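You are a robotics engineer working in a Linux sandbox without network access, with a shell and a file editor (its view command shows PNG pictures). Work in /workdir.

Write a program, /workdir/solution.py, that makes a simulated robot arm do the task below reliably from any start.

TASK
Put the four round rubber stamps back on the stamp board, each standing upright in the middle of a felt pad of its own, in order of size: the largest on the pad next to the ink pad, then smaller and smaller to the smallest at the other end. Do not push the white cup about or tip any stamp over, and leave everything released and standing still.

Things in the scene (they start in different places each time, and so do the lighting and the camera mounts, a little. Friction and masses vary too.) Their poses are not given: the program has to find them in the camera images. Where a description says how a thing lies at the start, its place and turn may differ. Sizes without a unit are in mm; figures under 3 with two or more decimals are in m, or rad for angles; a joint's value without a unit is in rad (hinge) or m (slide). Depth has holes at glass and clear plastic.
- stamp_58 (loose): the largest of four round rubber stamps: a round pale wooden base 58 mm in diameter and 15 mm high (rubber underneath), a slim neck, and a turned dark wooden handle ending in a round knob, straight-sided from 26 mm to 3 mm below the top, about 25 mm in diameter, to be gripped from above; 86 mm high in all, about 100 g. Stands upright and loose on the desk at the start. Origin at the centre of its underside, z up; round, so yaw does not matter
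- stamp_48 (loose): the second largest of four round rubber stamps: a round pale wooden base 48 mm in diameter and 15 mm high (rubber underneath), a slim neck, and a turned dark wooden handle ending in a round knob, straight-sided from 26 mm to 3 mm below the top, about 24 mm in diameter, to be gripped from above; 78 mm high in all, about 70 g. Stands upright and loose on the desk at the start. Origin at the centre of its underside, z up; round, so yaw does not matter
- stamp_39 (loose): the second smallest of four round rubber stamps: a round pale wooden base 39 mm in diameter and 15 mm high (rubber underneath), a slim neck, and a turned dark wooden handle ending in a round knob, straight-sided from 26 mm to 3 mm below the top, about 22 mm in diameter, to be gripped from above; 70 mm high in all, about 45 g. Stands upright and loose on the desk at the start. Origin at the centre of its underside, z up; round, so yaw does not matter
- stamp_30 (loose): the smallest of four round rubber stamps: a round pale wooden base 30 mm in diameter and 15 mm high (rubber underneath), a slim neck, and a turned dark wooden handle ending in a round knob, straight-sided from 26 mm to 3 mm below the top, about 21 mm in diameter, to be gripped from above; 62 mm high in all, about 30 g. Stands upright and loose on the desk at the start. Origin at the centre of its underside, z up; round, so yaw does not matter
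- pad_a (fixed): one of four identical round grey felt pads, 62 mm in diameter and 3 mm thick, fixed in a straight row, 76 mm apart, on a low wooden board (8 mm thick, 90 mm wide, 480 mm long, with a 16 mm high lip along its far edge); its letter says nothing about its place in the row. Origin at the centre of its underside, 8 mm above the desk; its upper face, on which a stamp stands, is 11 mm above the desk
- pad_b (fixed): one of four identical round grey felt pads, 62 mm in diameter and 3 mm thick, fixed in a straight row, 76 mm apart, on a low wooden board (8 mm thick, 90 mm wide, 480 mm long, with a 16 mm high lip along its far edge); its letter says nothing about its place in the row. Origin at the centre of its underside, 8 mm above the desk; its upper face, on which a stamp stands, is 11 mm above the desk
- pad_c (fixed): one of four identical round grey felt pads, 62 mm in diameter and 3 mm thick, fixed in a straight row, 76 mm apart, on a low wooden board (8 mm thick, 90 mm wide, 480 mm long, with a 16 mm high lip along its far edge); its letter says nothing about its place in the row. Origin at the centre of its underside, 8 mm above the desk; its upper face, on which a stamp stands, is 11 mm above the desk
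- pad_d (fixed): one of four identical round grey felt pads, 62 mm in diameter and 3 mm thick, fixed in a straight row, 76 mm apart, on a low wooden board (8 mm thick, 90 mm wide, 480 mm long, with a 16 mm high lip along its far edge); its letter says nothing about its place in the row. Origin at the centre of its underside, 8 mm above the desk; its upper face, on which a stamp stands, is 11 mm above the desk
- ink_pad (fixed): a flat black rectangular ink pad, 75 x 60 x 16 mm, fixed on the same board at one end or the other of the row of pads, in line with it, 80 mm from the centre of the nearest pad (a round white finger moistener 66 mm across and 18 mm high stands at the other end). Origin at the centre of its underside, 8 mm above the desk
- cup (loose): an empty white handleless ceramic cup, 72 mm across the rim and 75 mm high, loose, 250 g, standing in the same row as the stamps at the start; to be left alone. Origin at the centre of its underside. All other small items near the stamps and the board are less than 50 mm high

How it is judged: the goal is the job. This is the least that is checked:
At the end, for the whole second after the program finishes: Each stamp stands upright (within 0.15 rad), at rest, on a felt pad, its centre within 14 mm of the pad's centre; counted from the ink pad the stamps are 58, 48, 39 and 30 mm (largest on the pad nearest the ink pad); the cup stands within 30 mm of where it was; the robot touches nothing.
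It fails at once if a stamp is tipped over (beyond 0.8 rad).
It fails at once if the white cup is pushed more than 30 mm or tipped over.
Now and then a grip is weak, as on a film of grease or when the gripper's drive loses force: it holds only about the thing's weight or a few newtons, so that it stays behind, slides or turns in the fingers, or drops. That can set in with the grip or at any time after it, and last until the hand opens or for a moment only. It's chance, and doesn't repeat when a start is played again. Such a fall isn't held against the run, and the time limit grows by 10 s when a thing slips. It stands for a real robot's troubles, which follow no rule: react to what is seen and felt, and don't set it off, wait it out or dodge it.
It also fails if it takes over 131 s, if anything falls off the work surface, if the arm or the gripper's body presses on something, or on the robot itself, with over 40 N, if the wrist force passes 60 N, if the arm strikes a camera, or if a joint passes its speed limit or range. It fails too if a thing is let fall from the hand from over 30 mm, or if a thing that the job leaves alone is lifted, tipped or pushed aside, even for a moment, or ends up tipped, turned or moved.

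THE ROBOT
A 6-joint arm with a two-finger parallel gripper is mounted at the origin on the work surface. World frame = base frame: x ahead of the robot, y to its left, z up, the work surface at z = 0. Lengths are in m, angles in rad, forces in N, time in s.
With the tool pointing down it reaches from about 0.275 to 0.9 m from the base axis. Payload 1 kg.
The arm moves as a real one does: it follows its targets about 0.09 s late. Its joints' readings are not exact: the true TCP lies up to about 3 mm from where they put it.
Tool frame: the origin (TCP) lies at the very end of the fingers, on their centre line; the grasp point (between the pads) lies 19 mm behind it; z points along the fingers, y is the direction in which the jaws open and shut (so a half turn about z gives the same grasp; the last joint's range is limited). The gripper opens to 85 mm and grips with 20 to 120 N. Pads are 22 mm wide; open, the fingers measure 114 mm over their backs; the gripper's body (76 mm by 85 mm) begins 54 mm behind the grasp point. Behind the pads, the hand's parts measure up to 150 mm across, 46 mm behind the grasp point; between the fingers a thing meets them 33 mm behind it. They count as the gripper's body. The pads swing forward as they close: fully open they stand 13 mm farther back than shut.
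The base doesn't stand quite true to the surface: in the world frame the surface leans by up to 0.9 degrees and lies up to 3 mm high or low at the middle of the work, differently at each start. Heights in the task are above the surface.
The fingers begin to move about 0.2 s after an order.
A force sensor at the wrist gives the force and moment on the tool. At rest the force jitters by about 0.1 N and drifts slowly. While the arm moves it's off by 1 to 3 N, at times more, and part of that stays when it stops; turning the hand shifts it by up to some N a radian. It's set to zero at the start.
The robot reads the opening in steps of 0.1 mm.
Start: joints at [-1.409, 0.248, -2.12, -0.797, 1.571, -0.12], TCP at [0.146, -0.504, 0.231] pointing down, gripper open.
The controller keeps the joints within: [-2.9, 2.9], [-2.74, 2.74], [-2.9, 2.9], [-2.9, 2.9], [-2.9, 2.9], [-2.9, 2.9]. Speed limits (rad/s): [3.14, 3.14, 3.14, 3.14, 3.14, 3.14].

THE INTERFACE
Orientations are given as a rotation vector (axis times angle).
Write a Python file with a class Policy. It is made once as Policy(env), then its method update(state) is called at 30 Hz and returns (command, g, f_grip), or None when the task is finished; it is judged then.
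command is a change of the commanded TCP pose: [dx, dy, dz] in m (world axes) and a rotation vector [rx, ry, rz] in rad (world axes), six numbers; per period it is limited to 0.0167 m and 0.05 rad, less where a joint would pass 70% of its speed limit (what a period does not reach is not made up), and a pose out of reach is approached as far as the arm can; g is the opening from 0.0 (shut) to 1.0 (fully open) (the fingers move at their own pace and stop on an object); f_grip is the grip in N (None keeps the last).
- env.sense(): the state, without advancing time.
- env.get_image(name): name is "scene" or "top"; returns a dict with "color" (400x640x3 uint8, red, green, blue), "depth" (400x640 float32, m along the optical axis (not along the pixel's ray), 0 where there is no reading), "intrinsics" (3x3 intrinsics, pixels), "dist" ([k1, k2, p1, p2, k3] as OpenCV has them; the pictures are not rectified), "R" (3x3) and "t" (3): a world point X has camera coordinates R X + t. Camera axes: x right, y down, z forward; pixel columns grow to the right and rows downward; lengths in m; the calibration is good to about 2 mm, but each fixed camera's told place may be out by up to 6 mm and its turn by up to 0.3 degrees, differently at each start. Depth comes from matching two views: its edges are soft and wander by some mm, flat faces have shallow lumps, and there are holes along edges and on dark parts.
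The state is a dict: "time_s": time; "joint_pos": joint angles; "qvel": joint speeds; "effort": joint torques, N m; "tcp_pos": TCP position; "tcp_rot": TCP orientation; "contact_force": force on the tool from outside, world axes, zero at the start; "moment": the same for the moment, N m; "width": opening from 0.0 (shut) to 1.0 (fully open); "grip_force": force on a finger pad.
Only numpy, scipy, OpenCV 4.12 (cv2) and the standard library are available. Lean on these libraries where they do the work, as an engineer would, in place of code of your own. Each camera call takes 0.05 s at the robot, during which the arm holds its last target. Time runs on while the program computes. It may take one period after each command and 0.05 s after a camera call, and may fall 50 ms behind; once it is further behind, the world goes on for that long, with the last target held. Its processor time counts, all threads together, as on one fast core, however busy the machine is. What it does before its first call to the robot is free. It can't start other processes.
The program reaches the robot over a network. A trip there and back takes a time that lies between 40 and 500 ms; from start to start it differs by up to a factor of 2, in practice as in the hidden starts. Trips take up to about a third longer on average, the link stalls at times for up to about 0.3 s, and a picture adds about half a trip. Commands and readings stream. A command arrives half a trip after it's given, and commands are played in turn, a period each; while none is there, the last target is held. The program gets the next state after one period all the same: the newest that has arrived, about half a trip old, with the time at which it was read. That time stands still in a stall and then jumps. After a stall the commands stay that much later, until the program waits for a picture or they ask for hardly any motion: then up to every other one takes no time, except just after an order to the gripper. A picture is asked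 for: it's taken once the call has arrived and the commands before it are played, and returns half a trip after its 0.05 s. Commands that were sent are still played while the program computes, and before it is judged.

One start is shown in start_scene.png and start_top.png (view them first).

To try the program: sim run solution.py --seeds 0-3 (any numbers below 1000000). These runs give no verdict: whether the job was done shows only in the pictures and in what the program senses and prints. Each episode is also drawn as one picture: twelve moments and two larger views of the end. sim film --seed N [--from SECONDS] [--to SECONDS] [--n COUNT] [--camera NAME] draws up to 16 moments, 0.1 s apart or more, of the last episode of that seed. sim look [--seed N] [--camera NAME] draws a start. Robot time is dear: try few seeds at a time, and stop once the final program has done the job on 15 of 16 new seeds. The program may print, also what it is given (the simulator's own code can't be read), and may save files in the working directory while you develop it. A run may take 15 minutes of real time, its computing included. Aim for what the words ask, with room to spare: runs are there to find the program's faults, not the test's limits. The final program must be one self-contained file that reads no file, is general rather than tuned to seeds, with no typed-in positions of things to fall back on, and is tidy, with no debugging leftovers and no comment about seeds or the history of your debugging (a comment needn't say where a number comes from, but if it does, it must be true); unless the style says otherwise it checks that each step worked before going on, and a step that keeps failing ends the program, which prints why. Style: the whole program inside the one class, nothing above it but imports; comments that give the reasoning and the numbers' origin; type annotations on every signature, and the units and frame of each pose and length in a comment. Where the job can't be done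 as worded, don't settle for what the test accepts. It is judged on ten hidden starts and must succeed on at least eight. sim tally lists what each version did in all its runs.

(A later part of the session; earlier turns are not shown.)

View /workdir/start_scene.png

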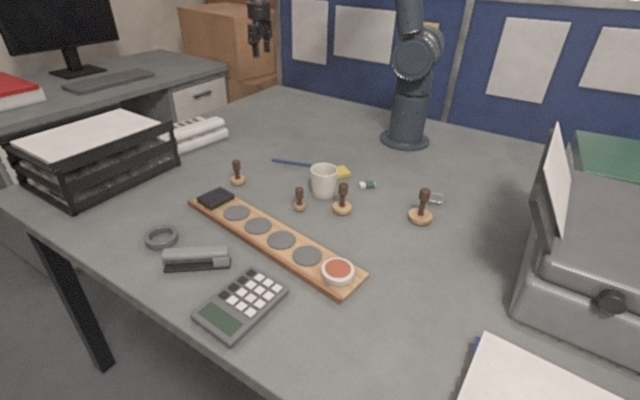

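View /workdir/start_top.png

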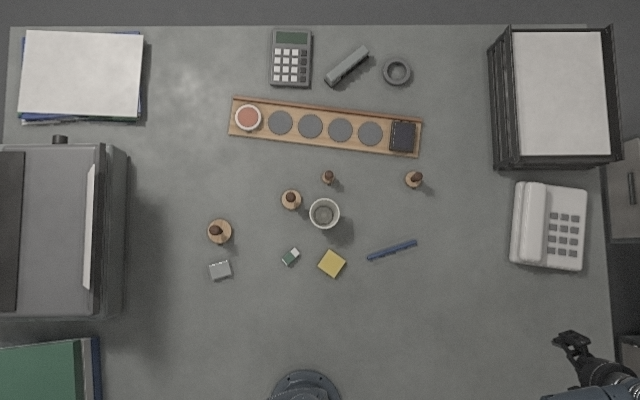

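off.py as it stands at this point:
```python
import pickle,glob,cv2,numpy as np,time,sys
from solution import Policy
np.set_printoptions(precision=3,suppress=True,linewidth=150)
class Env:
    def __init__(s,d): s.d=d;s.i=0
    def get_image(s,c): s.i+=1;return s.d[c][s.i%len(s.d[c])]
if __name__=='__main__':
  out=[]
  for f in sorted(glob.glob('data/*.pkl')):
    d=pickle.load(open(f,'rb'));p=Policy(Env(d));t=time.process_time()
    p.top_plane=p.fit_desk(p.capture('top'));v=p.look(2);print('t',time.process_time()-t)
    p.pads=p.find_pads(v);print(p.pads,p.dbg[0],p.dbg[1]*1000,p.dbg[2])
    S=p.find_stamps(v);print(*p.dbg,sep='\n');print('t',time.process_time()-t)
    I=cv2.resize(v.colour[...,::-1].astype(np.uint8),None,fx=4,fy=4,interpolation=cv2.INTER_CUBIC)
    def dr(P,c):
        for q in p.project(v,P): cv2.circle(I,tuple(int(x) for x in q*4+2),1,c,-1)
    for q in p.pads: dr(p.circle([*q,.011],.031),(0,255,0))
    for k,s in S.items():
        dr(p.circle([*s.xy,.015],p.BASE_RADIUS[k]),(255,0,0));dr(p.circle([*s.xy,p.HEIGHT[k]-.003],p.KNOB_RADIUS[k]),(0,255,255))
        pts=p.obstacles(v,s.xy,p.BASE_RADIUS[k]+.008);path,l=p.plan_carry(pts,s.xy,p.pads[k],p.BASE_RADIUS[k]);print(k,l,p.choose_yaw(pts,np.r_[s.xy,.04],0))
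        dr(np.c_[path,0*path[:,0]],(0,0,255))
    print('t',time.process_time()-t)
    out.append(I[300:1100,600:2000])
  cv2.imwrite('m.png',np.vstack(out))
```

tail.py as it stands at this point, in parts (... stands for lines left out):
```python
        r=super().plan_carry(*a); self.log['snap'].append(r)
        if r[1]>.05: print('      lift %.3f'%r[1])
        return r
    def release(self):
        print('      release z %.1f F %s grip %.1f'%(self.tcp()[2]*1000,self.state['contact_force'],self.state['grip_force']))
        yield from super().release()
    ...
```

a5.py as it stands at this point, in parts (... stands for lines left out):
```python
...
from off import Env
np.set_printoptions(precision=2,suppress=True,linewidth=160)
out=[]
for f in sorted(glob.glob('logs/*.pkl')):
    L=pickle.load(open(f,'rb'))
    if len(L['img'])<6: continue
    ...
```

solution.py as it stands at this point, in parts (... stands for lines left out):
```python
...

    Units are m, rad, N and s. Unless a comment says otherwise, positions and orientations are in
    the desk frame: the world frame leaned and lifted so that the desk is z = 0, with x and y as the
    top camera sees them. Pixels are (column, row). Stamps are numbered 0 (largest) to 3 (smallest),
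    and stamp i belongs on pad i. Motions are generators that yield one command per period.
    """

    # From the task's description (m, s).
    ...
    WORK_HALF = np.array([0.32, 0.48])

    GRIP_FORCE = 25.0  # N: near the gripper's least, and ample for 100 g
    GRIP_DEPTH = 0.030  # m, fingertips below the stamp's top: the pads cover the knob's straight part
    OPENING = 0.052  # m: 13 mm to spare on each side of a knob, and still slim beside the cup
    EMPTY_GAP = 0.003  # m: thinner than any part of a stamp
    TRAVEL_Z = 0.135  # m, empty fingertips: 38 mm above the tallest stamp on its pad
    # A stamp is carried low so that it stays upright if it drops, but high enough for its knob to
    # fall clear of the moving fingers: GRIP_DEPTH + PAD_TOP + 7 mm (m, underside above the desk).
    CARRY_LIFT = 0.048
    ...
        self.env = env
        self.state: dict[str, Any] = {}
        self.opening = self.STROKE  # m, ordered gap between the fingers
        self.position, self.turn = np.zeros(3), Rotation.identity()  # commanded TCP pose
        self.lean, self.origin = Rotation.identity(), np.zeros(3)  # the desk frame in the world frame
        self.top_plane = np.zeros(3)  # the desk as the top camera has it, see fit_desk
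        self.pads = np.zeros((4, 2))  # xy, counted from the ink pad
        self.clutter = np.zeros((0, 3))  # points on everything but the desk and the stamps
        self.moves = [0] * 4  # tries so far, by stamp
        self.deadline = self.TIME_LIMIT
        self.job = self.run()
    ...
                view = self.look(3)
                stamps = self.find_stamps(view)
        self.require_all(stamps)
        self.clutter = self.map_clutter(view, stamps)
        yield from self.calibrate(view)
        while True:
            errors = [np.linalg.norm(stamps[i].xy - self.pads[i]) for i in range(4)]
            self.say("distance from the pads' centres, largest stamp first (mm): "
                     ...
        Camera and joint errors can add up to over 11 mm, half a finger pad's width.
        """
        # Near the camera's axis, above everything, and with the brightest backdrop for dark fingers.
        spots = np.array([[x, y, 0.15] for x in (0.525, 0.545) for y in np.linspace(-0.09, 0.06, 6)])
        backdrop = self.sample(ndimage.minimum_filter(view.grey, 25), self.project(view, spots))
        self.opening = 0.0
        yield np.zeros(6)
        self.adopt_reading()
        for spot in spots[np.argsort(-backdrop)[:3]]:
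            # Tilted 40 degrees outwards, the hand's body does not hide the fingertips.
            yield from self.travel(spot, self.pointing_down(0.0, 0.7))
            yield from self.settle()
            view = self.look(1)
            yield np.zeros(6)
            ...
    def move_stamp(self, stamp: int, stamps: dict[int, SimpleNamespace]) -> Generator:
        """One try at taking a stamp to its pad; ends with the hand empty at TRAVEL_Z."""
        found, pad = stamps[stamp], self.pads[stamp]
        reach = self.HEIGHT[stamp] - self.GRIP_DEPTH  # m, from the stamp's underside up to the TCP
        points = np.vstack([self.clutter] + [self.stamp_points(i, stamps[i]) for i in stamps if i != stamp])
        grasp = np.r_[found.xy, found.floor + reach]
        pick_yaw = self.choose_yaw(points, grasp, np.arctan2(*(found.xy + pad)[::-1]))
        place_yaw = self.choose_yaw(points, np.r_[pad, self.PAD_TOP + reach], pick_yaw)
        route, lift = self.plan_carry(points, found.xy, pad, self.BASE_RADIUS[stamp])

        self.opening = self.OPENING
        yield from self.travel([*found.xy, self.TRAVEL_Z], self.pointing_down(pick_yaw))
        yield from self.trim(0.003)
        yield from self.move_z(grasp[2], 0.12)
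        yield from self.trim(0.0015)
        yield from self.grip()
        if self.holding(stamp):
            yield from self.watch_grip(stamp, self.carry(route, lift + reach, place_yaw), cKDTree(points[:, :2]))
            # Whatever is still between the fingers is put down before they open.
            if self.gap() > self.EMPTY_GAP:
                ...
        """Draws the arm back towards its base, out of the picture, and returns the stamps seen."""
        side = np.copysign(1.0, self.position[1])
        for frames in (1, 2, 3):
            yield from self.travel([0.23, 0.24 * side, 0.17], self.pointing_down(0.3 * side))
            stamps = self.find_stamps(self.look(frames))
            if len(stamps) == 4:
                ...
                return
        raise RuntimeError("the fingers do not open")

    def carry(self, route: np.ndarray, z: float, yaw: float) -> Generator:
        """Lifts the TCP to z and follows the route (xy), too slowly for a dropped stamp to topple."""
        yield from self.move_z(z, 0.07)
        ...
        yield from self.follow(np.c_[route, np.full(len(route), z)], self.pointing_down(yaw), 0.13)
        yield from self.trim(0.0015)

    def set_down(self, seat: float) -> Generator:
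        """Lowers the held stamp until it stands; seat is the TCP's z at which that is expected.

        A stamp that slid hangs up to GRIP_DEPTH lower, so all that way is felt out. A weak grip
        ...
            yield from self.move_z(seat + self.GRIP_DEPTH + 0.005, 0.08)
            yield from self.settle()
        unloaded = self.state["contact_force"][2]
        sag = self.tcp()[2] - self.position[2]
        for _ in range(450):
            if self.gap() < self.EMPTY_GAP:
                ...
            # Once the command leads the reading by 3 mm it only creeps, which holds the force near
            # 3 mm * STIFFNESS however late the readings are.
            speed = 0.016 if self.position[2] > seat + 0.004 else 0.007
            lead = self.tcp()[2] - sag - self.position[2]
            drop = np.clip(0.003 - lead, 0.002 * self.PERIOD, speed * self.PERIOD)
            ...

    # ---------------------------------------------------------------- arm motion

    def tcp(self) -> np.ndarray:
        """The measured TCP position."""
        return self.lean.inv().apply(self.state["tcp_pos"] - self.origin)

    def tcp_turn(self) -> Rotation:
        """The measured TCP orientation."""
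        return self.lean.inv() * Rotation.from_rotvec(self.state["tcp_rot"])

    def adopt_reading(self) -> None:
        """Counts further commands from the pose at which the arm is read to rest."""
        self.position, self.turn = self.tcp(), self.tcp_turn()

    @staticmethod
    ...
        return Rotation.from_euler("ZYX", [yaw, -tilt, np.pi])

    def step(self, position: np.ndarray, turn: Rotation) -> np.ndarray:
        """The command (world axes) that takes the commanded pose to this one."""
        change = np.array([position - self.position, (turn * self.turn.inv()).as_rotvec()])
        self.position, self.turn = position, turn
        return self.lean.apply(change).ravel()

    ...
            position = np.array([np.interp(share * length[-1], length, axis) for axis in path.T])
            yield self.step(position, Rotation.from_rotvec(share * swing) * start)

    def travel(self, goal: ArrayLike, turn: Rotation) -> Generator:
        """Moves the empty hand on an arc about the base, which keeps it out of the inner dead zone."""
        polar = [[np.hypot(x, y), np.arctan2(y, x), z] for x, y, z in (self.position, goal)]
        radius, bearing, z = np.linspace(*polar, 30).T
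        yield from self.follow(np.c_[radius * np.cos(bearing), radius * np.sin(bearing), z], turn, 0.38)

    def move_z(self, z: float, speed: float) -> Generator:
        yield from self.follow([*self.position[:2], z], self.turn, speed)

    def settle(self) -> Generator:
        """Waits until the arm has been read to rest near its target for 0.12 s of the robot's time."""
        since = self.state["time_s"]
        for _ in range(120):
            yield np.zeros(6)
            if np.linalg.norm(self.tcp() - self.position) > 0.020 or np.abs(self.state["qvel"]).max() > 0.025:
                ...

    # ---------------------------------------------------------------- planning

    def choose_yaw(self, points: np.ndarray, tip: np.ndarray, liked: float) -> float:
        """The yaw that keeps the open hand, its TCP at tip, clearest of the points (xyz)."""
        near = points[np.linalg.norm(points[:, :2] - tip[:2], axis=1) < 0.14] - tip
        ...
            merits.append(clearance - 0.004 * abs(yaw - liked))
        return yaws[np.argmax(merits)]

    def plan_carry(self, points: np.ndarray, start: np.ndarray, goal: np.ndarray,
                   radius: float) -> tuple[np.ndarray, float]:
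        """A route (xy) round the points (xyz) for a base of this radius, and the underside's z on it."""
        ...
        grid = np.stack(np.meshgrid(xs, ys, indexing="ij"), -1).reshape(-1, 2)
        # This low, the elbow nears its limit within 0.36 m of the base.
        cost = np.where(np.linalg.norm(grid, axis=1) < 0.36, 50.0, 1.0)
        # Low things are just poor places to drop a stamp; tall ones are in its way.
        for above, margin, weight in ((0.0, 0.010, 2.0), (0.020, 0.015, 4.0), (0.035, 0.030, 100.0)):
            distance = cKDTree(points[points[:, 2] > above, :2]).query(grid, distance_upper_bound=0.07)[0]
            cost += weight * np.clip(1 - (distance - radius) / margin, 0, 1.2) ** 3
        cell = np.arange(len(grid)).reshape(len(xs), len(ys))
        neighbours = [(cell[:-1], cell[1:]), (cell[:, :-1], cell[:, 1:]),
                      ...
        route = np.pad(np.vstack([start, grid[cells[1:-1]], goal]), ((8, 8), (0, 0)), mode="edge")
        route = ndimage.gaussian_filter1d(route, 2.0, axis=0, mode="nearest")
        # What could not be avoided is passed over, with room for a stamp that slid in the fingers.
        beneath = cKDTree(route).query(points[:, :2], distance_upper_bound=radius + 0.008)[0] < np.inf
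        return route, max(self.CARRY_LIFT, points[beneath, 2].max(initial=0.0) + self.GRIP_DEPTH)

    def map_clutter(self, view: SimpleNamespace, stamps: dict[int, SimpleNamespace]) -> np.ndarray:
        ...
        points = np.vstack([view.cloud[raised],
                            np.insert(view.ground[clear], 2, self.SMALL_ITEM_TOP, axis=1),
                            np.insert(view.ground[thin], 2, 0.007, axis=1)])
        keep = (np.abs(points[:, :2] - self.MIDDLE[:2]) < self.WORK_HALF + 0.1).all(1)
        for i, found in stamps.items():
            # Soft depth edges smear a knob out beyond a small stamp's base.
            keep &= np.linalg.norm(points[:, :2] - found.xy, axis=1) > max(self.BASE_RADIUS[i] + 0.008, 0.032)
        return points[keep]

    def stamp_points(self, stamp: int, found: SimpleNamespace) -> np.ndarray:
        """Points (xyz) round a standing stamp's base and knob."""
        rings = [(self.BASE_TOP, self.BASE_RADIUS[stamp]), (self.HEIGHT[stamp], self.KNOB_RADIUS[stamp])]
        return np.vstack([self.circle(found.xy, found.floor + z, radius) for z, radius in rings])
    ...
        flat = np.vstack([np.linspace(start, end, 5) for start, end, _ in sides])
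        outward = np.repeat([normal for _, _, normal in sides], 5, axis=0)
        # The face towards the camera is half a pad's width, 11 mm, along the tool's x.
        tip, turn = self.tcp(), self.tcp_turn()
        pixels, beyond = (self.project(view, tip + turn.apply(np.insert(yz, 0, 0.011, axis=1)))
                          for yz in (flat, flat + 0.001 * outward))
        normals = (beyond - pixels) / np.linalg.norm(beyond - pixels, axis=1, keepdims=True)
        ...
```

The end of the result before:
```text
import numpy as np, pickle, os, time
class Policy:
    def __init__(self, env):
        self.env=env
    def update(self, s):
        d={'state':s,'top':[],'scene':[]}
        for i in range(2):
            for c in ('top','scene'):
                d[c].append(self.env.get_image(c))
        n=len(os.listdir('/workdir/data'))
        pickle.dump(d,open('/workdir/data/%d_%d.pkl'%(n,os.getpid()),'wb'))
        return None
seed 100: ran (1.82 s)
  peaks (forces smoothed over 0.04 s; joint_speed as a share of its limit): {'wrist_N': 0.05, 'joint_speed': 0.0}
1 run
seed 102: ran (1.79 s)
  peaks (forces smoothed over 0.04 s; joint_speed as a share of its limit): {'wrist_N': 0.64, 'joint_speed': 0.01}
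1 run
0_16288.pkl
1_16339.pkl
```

```bash
cd /workdir; cat > a6.py <<'E'
import pickle,glob,numpy as np,cv2
from solution import Policy
from off import Env
out=[]
for f in sorted(glob.glob('data/*.pkl'))+sorted(glob.glob('data_old/*.pkl'))[:1]:
    d=pickle.load(open(f,'rb'));p=Policy(Env(d));v=p.survey();S=p.find_stamps(v);sc=p.capture('scene',1)
    s=max(S.values(),key=lambda s:s.xy[1]);print(s.xy)
    I=np.full((800,640,3),255,np.uint8);J=I.copy()
    for k in range(0,800,100):
        for M in(I,J): cv2.line(M,(0,k),(640,k),(200,200,200));cv2.line(M,(k,0),(k,800),(200,200,200))
    for C,col in((p.lean.inv().apply(sc.cloud.reshape(-1,3)-p.origin),(255,0,0)),(v.cloud.reshape(-1,3),(0,0,255))):
        P=C[(abs(C[:,0]-.45)<.08)&(C[:,1]>.25)&(C[:,1]<.57)&(C[:,2]>-.01)&(C[:,2]<.38)]
        for q in P: cv2.circle(I,(int((q[1]-.25)*2000),int(700-q[2]*2000)),1,col,-1)
        P=C[(abs(C[:,0]-.45)<.3)&(C[:,1]>.25)&(C[:,1]<.57)&(C[:,2]>.17)&(C[:,2]<.38)]
        for q in P: cv2.circle(J,(int((q[1]-.25)*2000),int(1400-q[0]*2000)),1,col,-1)
    cv2.circle(J,(int((s.xy[1]-.25)*2000),int(1400-s.xy[0]*2000)),20,(0,150,0),2)
    out.append(np.vstack([I,J]))
cv2.imwrite('m.png',np.hstack(out))
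E
python3 a6.py
```

View /workdir/m.png

```text
[0.361 0.358]
[0.41  0.371]
[0.494 0.185]
```

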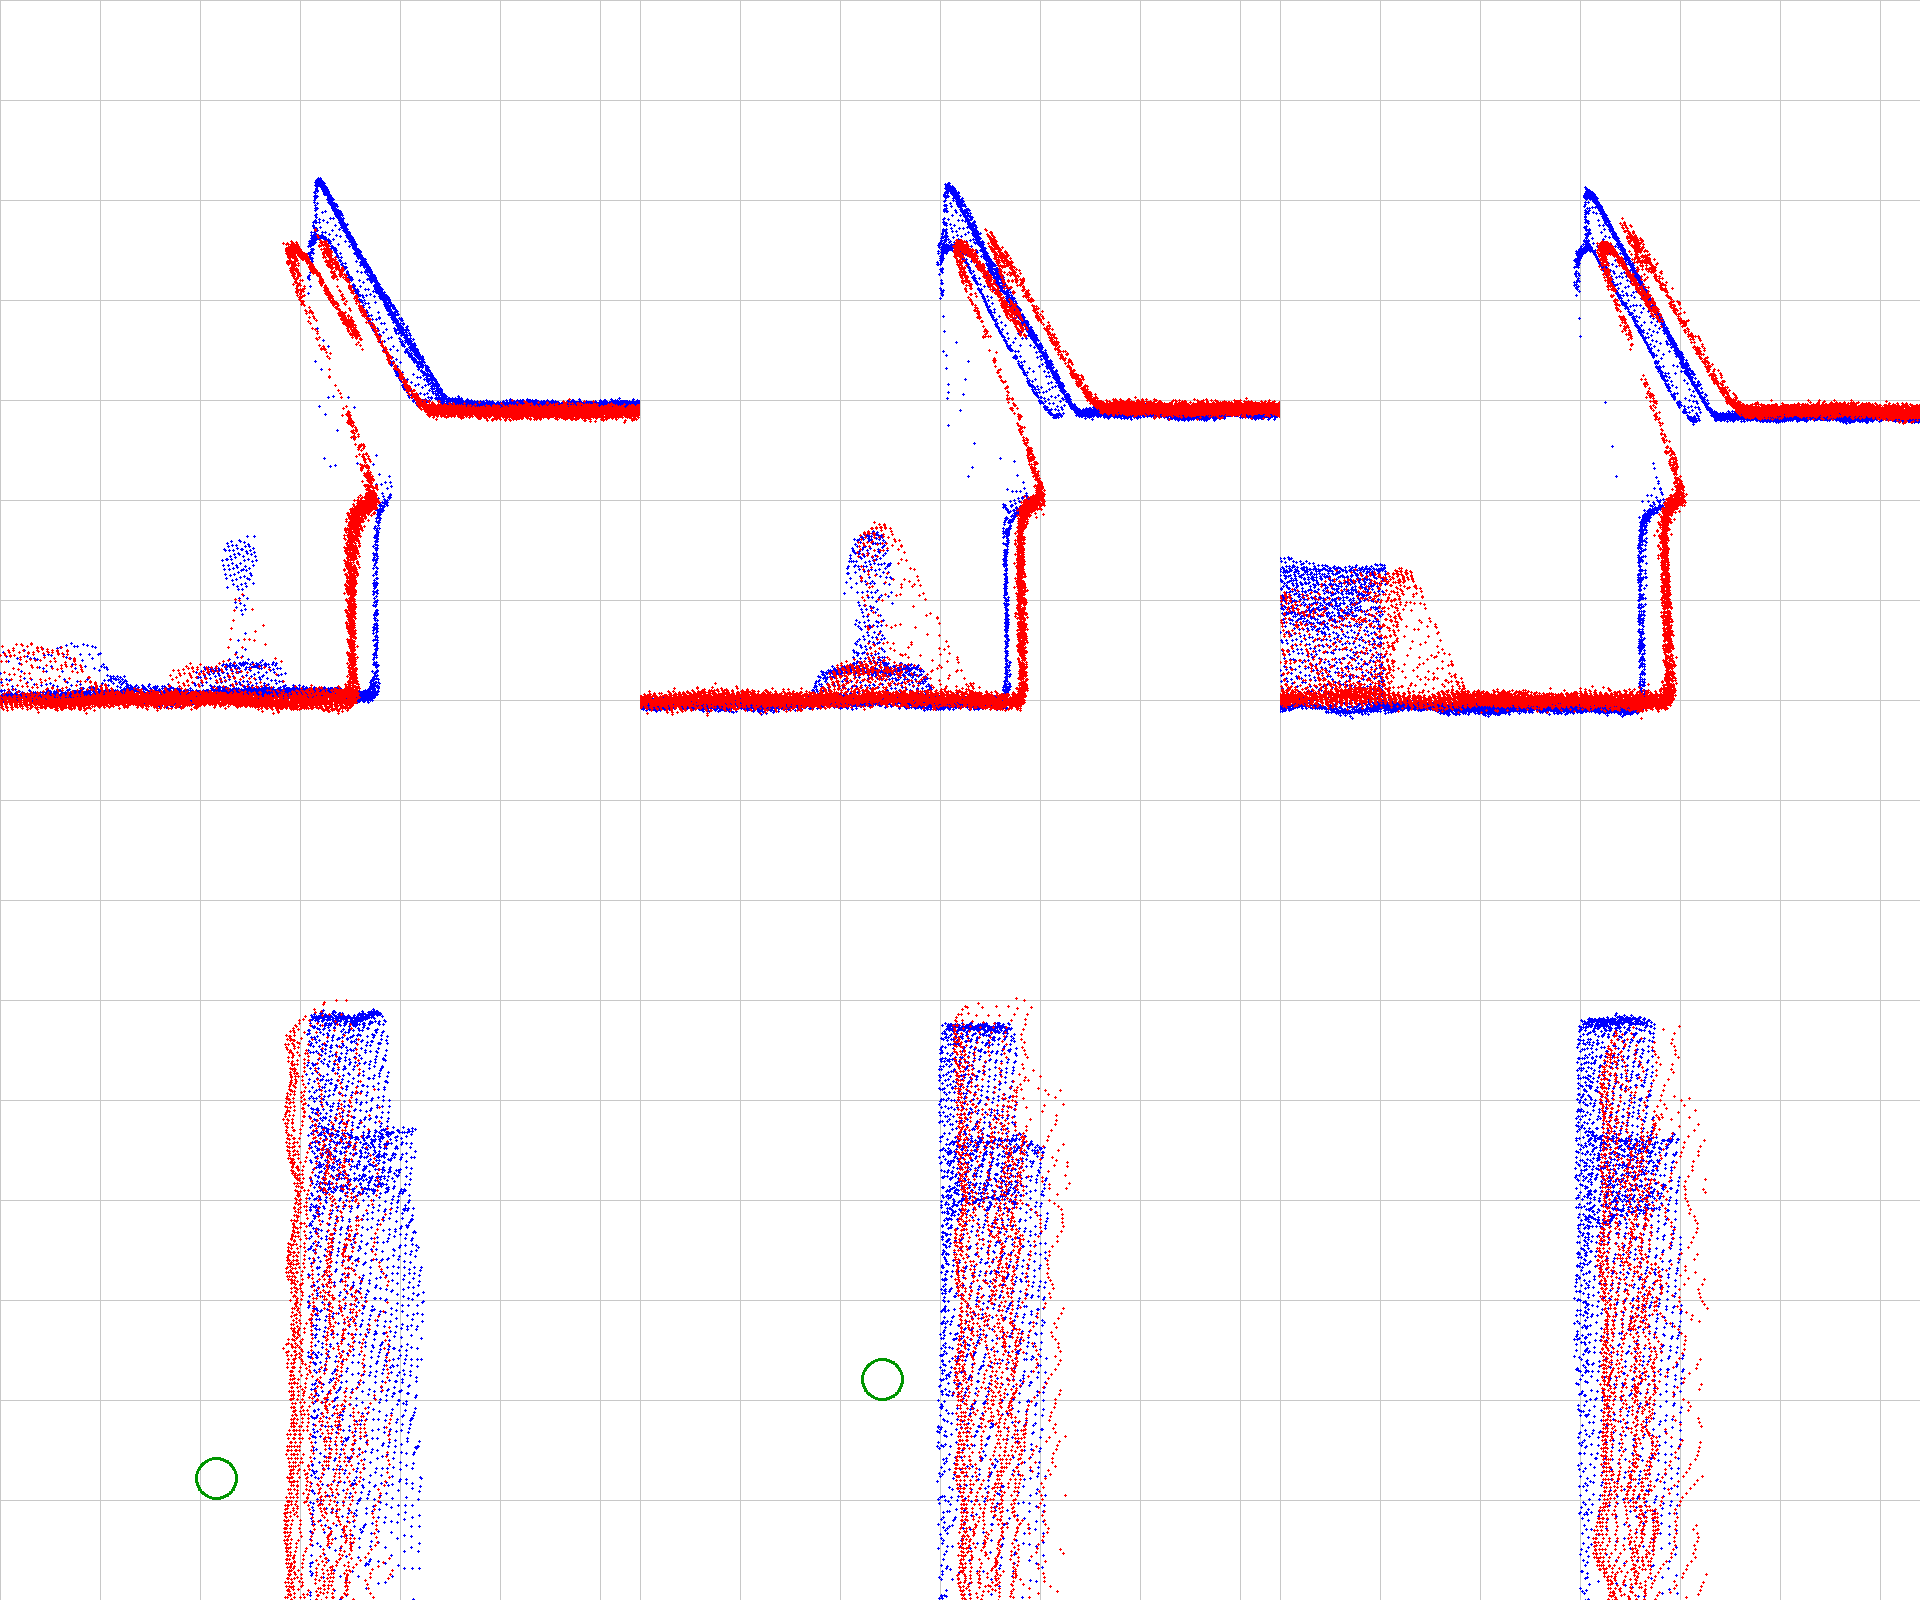

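```bash
cd /workdir; python3 - <<'E'
s=open('solution.py').read()
def R(a,b,n=1):
    global s
    assert s.count(a)==n,(a,s.count(a))
    s=s.replace(a,b)
def B(a,b,new):
    global s
    i=s.index(a);j=s.index(b,i);s=s[:i]+new+s[j:]
R('''    top camera sees them. Pixels are (column, row). Stamps are numbered 0 (largest) to 3 (smallest),
    and stamp i belongs on pad i. Motions are generators that yield one command per period.
''','''    top camera sees them. The hand's position is that of its pinch, the point on the tool's axis at
    which a knob's middle is held. Pixels are (column, row). Stamps are numbered 0 (largest) to
    3 (smallest), and stamp i belongs on pad i. Motions are generators of one command per period.
''')
R('''    GRIP_DEPTH = 0.030  # m, fingertips below the stamp's top: the pads cover the knob's straight part
''','''    KNOB_MIDDLE = 0.015  # m below a stamp's top
    TIP = np.array([0.0, 0.0, 0.015])  # m, tool frame, from the pinch to the TCP: the pads cover the knob
    GRIP_DEPTH = KNOB_MIDDLE + TIP[2]  # m: how far a stamp can slide before it is out of the fingers
''')
R("    TRAVEL_Z = 0.135  # m, empty fingertips: 38 mm above the tallest stamp on its pad\n",
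'''    TRAVEL_Z = 0.150  # m: the empty fingertips pass 38 mm above the tallest stamp on its pad
    TALL = 0.110  # m: higher than any stamp or the cup, and in the way of a travelling hand
    TURNING_ROOM = 0.140  # m from tall things: the wrist's 50 mm radius, swung out by a tilt
''')
R("# commanded TCP pose","# the hand's commanded pose")
R("        self.moves = [0]","        self.tall = cKDTree(np.zeros((0, 2)))  # xy of those above TALL\n        self.moves = [0]")
R("        self.clutter = self.map_clutter(view, stamps)\n","        self.clutter = self.map_clutter(view, stamps)\n        self.tall = cKDTree(self.clutter[self.clutter[:, 2] > self.TALL, :2])\n")
R("[[x, y, 0.15] for x in (0.525, 0.545)","[[x, y, 0.16] for x in (0.515, 0.535)")
R('''        backdrop = self.sample(ndimage.minimum_filter(view.grey, 25), self.project(view, spots))
''','''        # Tilted 40 degrees outwards, the hand's body does not hide the fingertips.
        turn = self.pointing_down(0.0, 0.7)
        backdrop = self.sample(ndimage.minimum_filter(view.grey, 25), self.project(view, spots))
''')
R('''            # Tilted 40 degrees outwards, the hand's body does not hide the fingertips.
            yield from self.travel(spot, self.pointing_down(0.0, 0.7))
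''','''            yield from self.travel(spot, turn)
''')
R("self.HEIGHT[stamp] - self.GRIP_DEPTH  # m, from the stamp's underside up to the TCP","self.HEIGHT[stamp] - self.KNOB_MIDDLE  # m, from the stamp's underside up to the pinch")
B("        pick_yaw = self.choose_yaw","        route, lift","        pick, place = self.choose_turns(points, grasp, np.r_[pad, self.PAD_TOP + reach])\n")
R("self.pointing_down(pick_yaw))","pick)")
R("lift + reach, place_yaw)","lift + reach, place)")
R("[0.23, 0.24 * side, 0.17]","[0.23, 0.24 * side, 0.185]")
B("    def carry(","    def set_down",'''    def carry(self, route: np.ndarray, z: float, turn: Rotation) -> Generator:
        """Lifts the hand to z and follows the route (xy), too slowly for a dropped stamp to topple."""
        yield from self.move_z(z, 0.07)
        yield from self.settle()
        path = np.insert(route, 2, z, axis=1)
        roomy = np.argmax(self.tall.query(route)[0] > self.TURNING_ROOM)
        if roomy > 0:
            yield from self.follow(path[:roomy], self.turn, 0.13)
        yield from self.follow(path[roomy:], turn, 0.13)
        yield from self.trim(0.0015)

''')
R("seat is the TCP's z at which","seat is the hand's z at which")
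R('''    def tcp(self) -> np.ndarray:
        """The measured TCP position."""
        return self.lean.inv().apply(self.state["tcp_pos"] - self.origin)

    def tcp_turn(self) -> Rotation:
        """The measured TCP orientation."""
''','''    def read_position(self) -> np.ndarray:
        """The hand's measured position."""
        return self.lean.inv().apply(self.state["tcp_pos"] - self.origin) - self.read_turn().apply(self.TIP)

    def read_turn(self) -> Rotation:
        """The hand's measured orientation."""
''')
R("tip, turn = self.tcp(), self.tcp_turn()\n","turn = self.read_turn()\n        tip = self.read_position() + turn.apply(self.TIP)\n")
s=s.replace("self.tcp()","self.read_position()").replace("self.tcp_turn()","self.read_turn()")
R('''        """The command (world axes) that takes the commanded pose to this one."""
        change = np.array([position - self.position, (turn * self.turn.inv()).as_rotvec()])
''','''        """The TCP's command (world axes) that takes the hand's commanded pose to this one."""
        shift = position + turn.apply(self.TIP) - self.position - self.turn.apply(self.TIP)
        change = np.array([shift, (turn * self.turn.inv()).as_rotvec()])
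''')
B("    def travel(","    def move_z",'''    def travel(self, goal: ArrayLike, turn: Rotation) -> Generator:
        """Moves the empty hand to goal (xyz), turning it only where there is room for that."""
        start, end = self.with_room(self.position), self.with_room(goal)
        if not np.allclose(start, self.position):
            yield from self.follow(start, self.turn, 0.2)
        # An arc about the base keeps the hand out of the zone that is too near to reach.
        polar = [[np.hypot(x, y), np.arctan2(y, x), z] for x, y, z in (start, end)]
        radius, bearing, z = np.linspace(*polar, 30).T
        yield from self.follow(np.c_[radius * np.cos(bearing), radius * np.sin(bearing), z], turn, 0.38)
        if not np.allclose(end, goal):
            yield from self.follow(goal, turn, 0.2)

''')
B("    def choose_yaw","    def plan_carry",'''    def with_room(self, position: ArrayLike) -> np.ndarray:
        """The position (xyz), moved out to TURNING_ROOM from the nearest tall thing if it is closer."""
        distance, nearest = self.tall.query(position[:2])
        if distance >= self.TURNING_ROOM:
            return np.array(position)
        point = self.tall.data[nearest]
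        return np.r_[point + (position[:2] - point) * self.TURNING_ROOM / distance, position[2]]

    def choose_turns(self, points: np.ndarray, grasp: np.ndarray, seat: np.ndarray) -> tuple[Rotation, Rotation]:
        """The hand's orientations at grasp and at seat (xyz) that keep it clear of the points (xyz).

        Beside something tall the hand tilts away, no more than it must. It tilts about the jaws'
        axis and keeps that tilt, so the stamp stays upright between the flat pads.
        """
        grasp_bearing, seat_bearing = (np.arctan2(y, x) for x, y, _ in (grasp, seat))
        half_turn = np.linspace(-np.pi / 2, np.pi / 2, 19)  # holds every grasp
        options = []
        for tilts in ([0.0], [-0.15, 0.15], [-0.3, 0.3], [-0.45, 0.45]):
            options += [(*self.best_yaw(points, grasp, grasp_bearing + half_turn, tilt, seat_bearing), tilt)
                        for tilt in tilts]
            clearance, pick_yaw, tilt = max(options)
            if clearance > 0.020:
                break
        # Within 2 rad of the arm's bearing, the last joint is well inside its range.
        yaws = pick_yaw + half_turn
        seat_clearance, place_yaw = self.best_yaw(points, seat, yaws[np.abs(yaws - seat_bearing) < 2], tilt, pick_yaw)
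        if min(clearance, seat_clearance) < 0:
            raise RuntimeError("there is no room for the hand at the stamp or at its pad")
        return self.pointing_down(pick_yaw, tilt), self.pointing_down(place_yaw, tilt)

    def best_yaw(self, points: np.ndarray, position: np.ndarray, yaws: np.ndarray, tilt: float,
                 liked: float) -> tuple[float, float]:
        """The open hand's clearance (m) on its way down to position, and the yaw that gives it."""
        near = points[(np.linalg.norm(points[:, :2] - position[:2], axis=1) < 0.2)
                      & (points[:, 2] > position[2] - self.TIP[2] - 0.012)]
        near = np.vstack([near - [*position[:2], z] for z in np.linspace(position[2], self.TRAVEL_Z, 4)])
        clearances = []
        for yaw in yaws:
            x, y, z = (near @ self.pointing_down(yaw, tilt).as_matrix() - self.TIP).T
            # Half sizes by distance behind the TCP: the task's figures, taken 10 mm early, and then
            # the wrist, estimated from pictures.
            half_x = np.interp(-z, [0.025, 0.060, 0.150], [0.014, 0.040, 0.050])
            half_y = np.interp(-z, [0.015, 0.055, 0.130, 0.150], [self.OPENING / 2 + 0.015, 0.075, 0.075, 0.050])
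            outside = np.maximum(np.abs(x) - half_x, np.abs(y) - half_y)
            clearances.append(outside[z < 0.012].min(initial=0.030))  # 30 mm is plenty
        best = np.argmax(clearances - 0.004 * np.abs(yaws - liked))  # a radian of turning is worth 4 mm
        return clearances[best], yaws[best]

''')
R('''        for above, margin, weight in ((0.0, 0.010, 2.0), (0.020, 0.015, 4.0), (0.035, 0.030, 100.0)):
            distance = cKDTree(points[points[:, 2] > above, :2]).query(grid, distance_upper_bound=0.07)[0]
''','''        for above, margin, weight in ((0.0, 0.010, 2.0), (0.020, 0.015, 4.0), (0.035, 0.030, 100.0),
                                      (self.TALL, self.TURNING_ROOM, 300.0)):
            tree = cKDTree(points[points[:, 2] > above, :2])
            distance = tree.query(grid, distance_upper_bound=radius + margin)[0]
''')
R("# Low things are just poor places to drop a stamp; tall ones are in its way.","# Low things are just poor places to drop a stamp, higher ones are in its way, and tall ones\n        # in the hand's. Each class: least height (m), margin round the base (m), added cost.")
R('''        beneath = cKDTree(route).query(points[:, :2], distance_upper_bound=radius + 0.008)[0] < np.inf
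''','''        beneath = (cKDTree(route).query(points[:, :2])[0] < radius + 0.008) & (points[:, 2] < self.TALL)
''')
B("        keep = (np.abs(points[:, :2] - self.MIDDLE[:2])","    def stamp_points",'''        keep = (np.abs(points[:, :2] - self.MIDDLE[:2]) < self.WORK_HALF + 0.1).all(1)
        keep &= np.linalg.norm(points[:, :2] - self.read_position()[:2], axis=1) > 0.15  # the hand itself
        for found in stamps.values():
            # Soft depth edges smear a stamp out to some 42 mm from its axis; what overhangs it stays.
            keep &= (np.linalg.norm(points[:, :2] - found.xy, axis=1) > 0.042) | (points[:, 2] > self.TALL)
        return np.unique(np.round(points[keep] / 0.003), axis=0) * 0.003  # thinned to a 3 mm grid

''')
open('solution.py','w').write(s)
t=open('tail.py').read().replace('self.tcp()','self.read_position()').replace("    def release(self):","""    def choose_turns(self,*a):
        r=super().choose_turns(*a); print('      turns',[np.round(x.as_euler('ZYX')[:2],2).tolist() for x in r]); return r
    def release(self):""")
open('tail.py','w').write(t)
E
cat > a7.py <<'E'
import pickle,glob,numpy as np,cv2,time
from solution import Policy
from off import Env
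from scipy.spatial import cKDTree
out=[]
D=[pickle.load(open(f,'rb')) for f in sorted(glob.glob('data/*.pkl'))]
for f in sorted(glob.glob('logs/*.pkl')):
    L=pickle.load(open(f,'rb'))
    if len(L['img'])>6: D.append({'state':L['st'][0][0],'top':[L['img'][i][2] for i in(0,2,3)],'scene':[L['img'][1][2]]})
for d in D:
    p=Policy(Env(d));p.state=d['state'];v=p.survey();S=p.find_stamps(v);p.clutter=p.map_clutter(v,S);p.tall=cKDTree(p.clutter[p.clutter[:,2]>p.TALL,:2])
    I=cv2.resize(v.colour[...,::-1].astype(np.uint8),None,fx=1,fy=1)
    for q in p.project(v,np.insert(p.tall.data[::5],2,0,axis=1)): cv2.circle(I,(int(q[0]),int(q[1])),0,(255,255,0))
    print(len(p.clutter),'park',[round(p.tall.query(x)[0],3) for x in([.23,.24],[.23,-.24],[.146,-.5])])
    by=p.best_yaw;rec=[]
    def g(*a): r=by(*a);rec.append('%.0f'%(r[0]*1000));return r
    p.best_yaw=g
    for k in range(4):
        s=S[k];pts=np.vstack([p.clutter]+[p.stamp_points(i,S[i]) for i in S if i!=k]);t=time.process_time();h=p.HEIGHT[k]-.015;rec.clear()
        r=p.choose_turns(pts,np.r_[s.xy,h],np.r_[p.pads[k],h+.011]);route,l=p.plan_carry(pts,s.xy,p.pads[k],p.BASE_RADIUS[k])
        print(' ',k,s.xy.round(3),[np.round(x.as_euler('ZYX')[:2],2).tolist() for x in r],rec,'lift %.3f t %.2f'%(l,time.process_time()-t))
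        cv2.polylines(I,[np.int32(p.project(v,np.insert(route,2,0,axis=1)))],False,(0,0,255))
        s.xy=p.pads[k];s.floor=.011
    out.append(I)
while len(out)%3: out.append(out[0]*0)
cv2.imwrite('m.png',np.vstack([np.hstack(out[i:i+3]) for i in range(0,len(out),3)]))
E
OMP_NUM_THREADS=1 python3 a7.py
```

View /workdir/m.png

```text
41082 park [0.154, 0.229, 0.413]
  0 [ 0.439 -0.031] [[0.28, 0.0], [0.28, 0.0]] ['30', '30'] lift 0.048 t 0.10
  1 [0.361 0.358] [[1.65, -0.45], [1.65, -0.45]] ['-18', '-26', '-3', '-21', '7', '-16', '16', '30'] lift 0.048 t 0.29
  2 [0.479 0.077] [[-0.01, 0.0], [-0.89, 0.0]] ['30', '30'] lift 0.048 t 0.11
  3 [ 0.431 -0.234] [[-1.02, 0.0], [-1.02, 0.0]] ['30', '30'] lift 0.048 t 0.11
39994 park [0.167, 0.236, 0.421]
  0 [0.41  0.371] [[1.61, -0.45], [1.61, -0.45]] ['-14', '-24', '2', '-19', '12', '-14', '20', '30'] lift 0.048 t 0.35
  1 [ 0.433 -0.075] [[-0.17, 0.0], [0.88, 0.0]] ['30', '30'] lift 0.048 t 0.11
  2 [ 0.433 -0.184] [[-0.23, 0.0], [0.82, 0.0]] ['30', '30'] lift 0.048 t 0.12
  3 [0.513 0.093] [[-0.34, 0.0], [-1.39, 0.0]] ['30', '30'] lift 0.048 t 0.11
41720 park [0.168, 0.255, 0.418]
  0 [ 0.476 -0.177] [[-1.23, 0.0], [-1.23, 0.0]] ['30', '30'] lift 0.048 t 0.12
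  1 [0.46  0.201] [[-0.29, 0.0], [-1.33, 0.0]] ['30', '30'] lift 0.048 t 0.12
  2 [0.426 0.033] [[-0.1, 0.0], [0.95, 0.0]] ['30', '30'] lift 0.048 t 0.09
  3 [0.567 0.097] [[-0.01, 0.0], [0.87, 0.0]] ['30', '30'] lift 0.048 t 0.09
41030 park [0.161, 0.224, 0.419]
  0 [ 0.485 -0.098] [[0.15, 0.0], [0.15, 0.0]] ['28', '30'] lift 0.048 t 0.14
  1 [0.436 0.119] [[-0.43, 0.0], [-0.96, 0.0]] ['30', '30'] lift 0.048 t 0.12
  2 [ 0.361 -0.302] [[-0.17, 0.0], [-1.04, 0.0]] ['30', '30'] lift 0.048 t 0.12
  3 [0.484 0.19 ] [[-0.32, 0.0], [-1.02, 0.0]] ['30', '30'] lift 0.048 t 0.10
40408 park [0.167, 0.24, 0.412]
  0 [0.463 0.321] [[1.48, 0.0], [1.48, 0.0]] ['28', '30'] lift 0.048 t 0.11
  1 [0.485 0.182] [[-0.17, 0.0], [0.88, 0.0]] ['30', '30'] lift 0.048 t 0.10
  2 [ 0.437 -0.116] [[-0.08, 0.0], [0.79, 0.0]] ['30', '30'] lift 0.048 t 0.10
  3 [0.481 0.095] [[0.02, 0.0], [0.89, 0.0]] ['30', '30'] lift 0.048 t 0.10
40980 park [0.166, 0.232, 0.418]
  0 [0.465 0.028] [[0.06, 0.0], [0.06, 0.0]] ['30', '30'] lift 0.048 t 0.11
  1 [0.379 0.249] [[-0.12, 0.0], [-0.99, 0.0]] ['30', '30'] lift 0.048 t 0.12
  2 [ 0.586 -0.382] [[-1.1, 0.0], [-1.1, 0.0]] ['30', '30'] lift 0.048 t 0.12
  3 [0.435 0.128] [[-0.24, 0.0], [-0.94, 0.0]] ['30', '30'] lift 0.048 t 0.11
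40301 park [0.169, 0.246, 0.409]
  0 [0.4   0.122] [[-0.23, 0.0], [-0.23, 0.0]] ['30', '30'] lift 0.048 t 0.10
  1 [ 0.485 -0.257] [[0.04, 0.0], [-1.01, 0.0]] ['30', '30'] lift 0.048 t 0.08
  2 [0.494 0.184] [[-0.69, 0.0], [-1.04, 0.0]] ['30', '30'] lift 0.048 t 0.10
  3 [ 0.536 -0.094] [[0.17, 0.0], [1.22, 0.0]] ['30', '30'] lift 0.048 t 0.09
40819 park [0.164, 0.411, 0.415]
  0 [0.461 0.249] [[-0.03, 0.0], [-0.03, 0.0]] ['30', '30'] lift 0.048 t 0.10
  1 [0.484 0.064] [[-0.04, 0.0], [-0.91, 0.0]] ['30', '30'] lift 0.048 t 0.09
  2 [0.373 0.204] [[-0.37, 0.0], [-0.9, 0.0]] ['30', '30'] lift 0.048 t 0.10
  3 [ 0.463 -0.045] [[-0.27, 0.0], [-0.79, 0.0]] ['30', '30'] lift 0.048 t 0.09
41251 park [0.167, 0.235, 0.412]
  0 [0.456 0.27 ] [[-0.16, 0.0], [-0.16, 0.0]] ['30', '30'] lift 0.048 t 0.13
  1 [ 0.441 -0.146] [[0.03, 0.0], [1.08, 0.0]] ['30', '30'] lift 0.048 t 0.12
  2 [0.44  0.007] [[0.19, 0.0], [1.06, 0.0]] ['30', '30'] lift 0.048 t 0.11
  3 [0.444 0.133] [[0.29, 0.0], [0.99, 0.0]] ['30', '30'] lift 0.048 t 0.11
```

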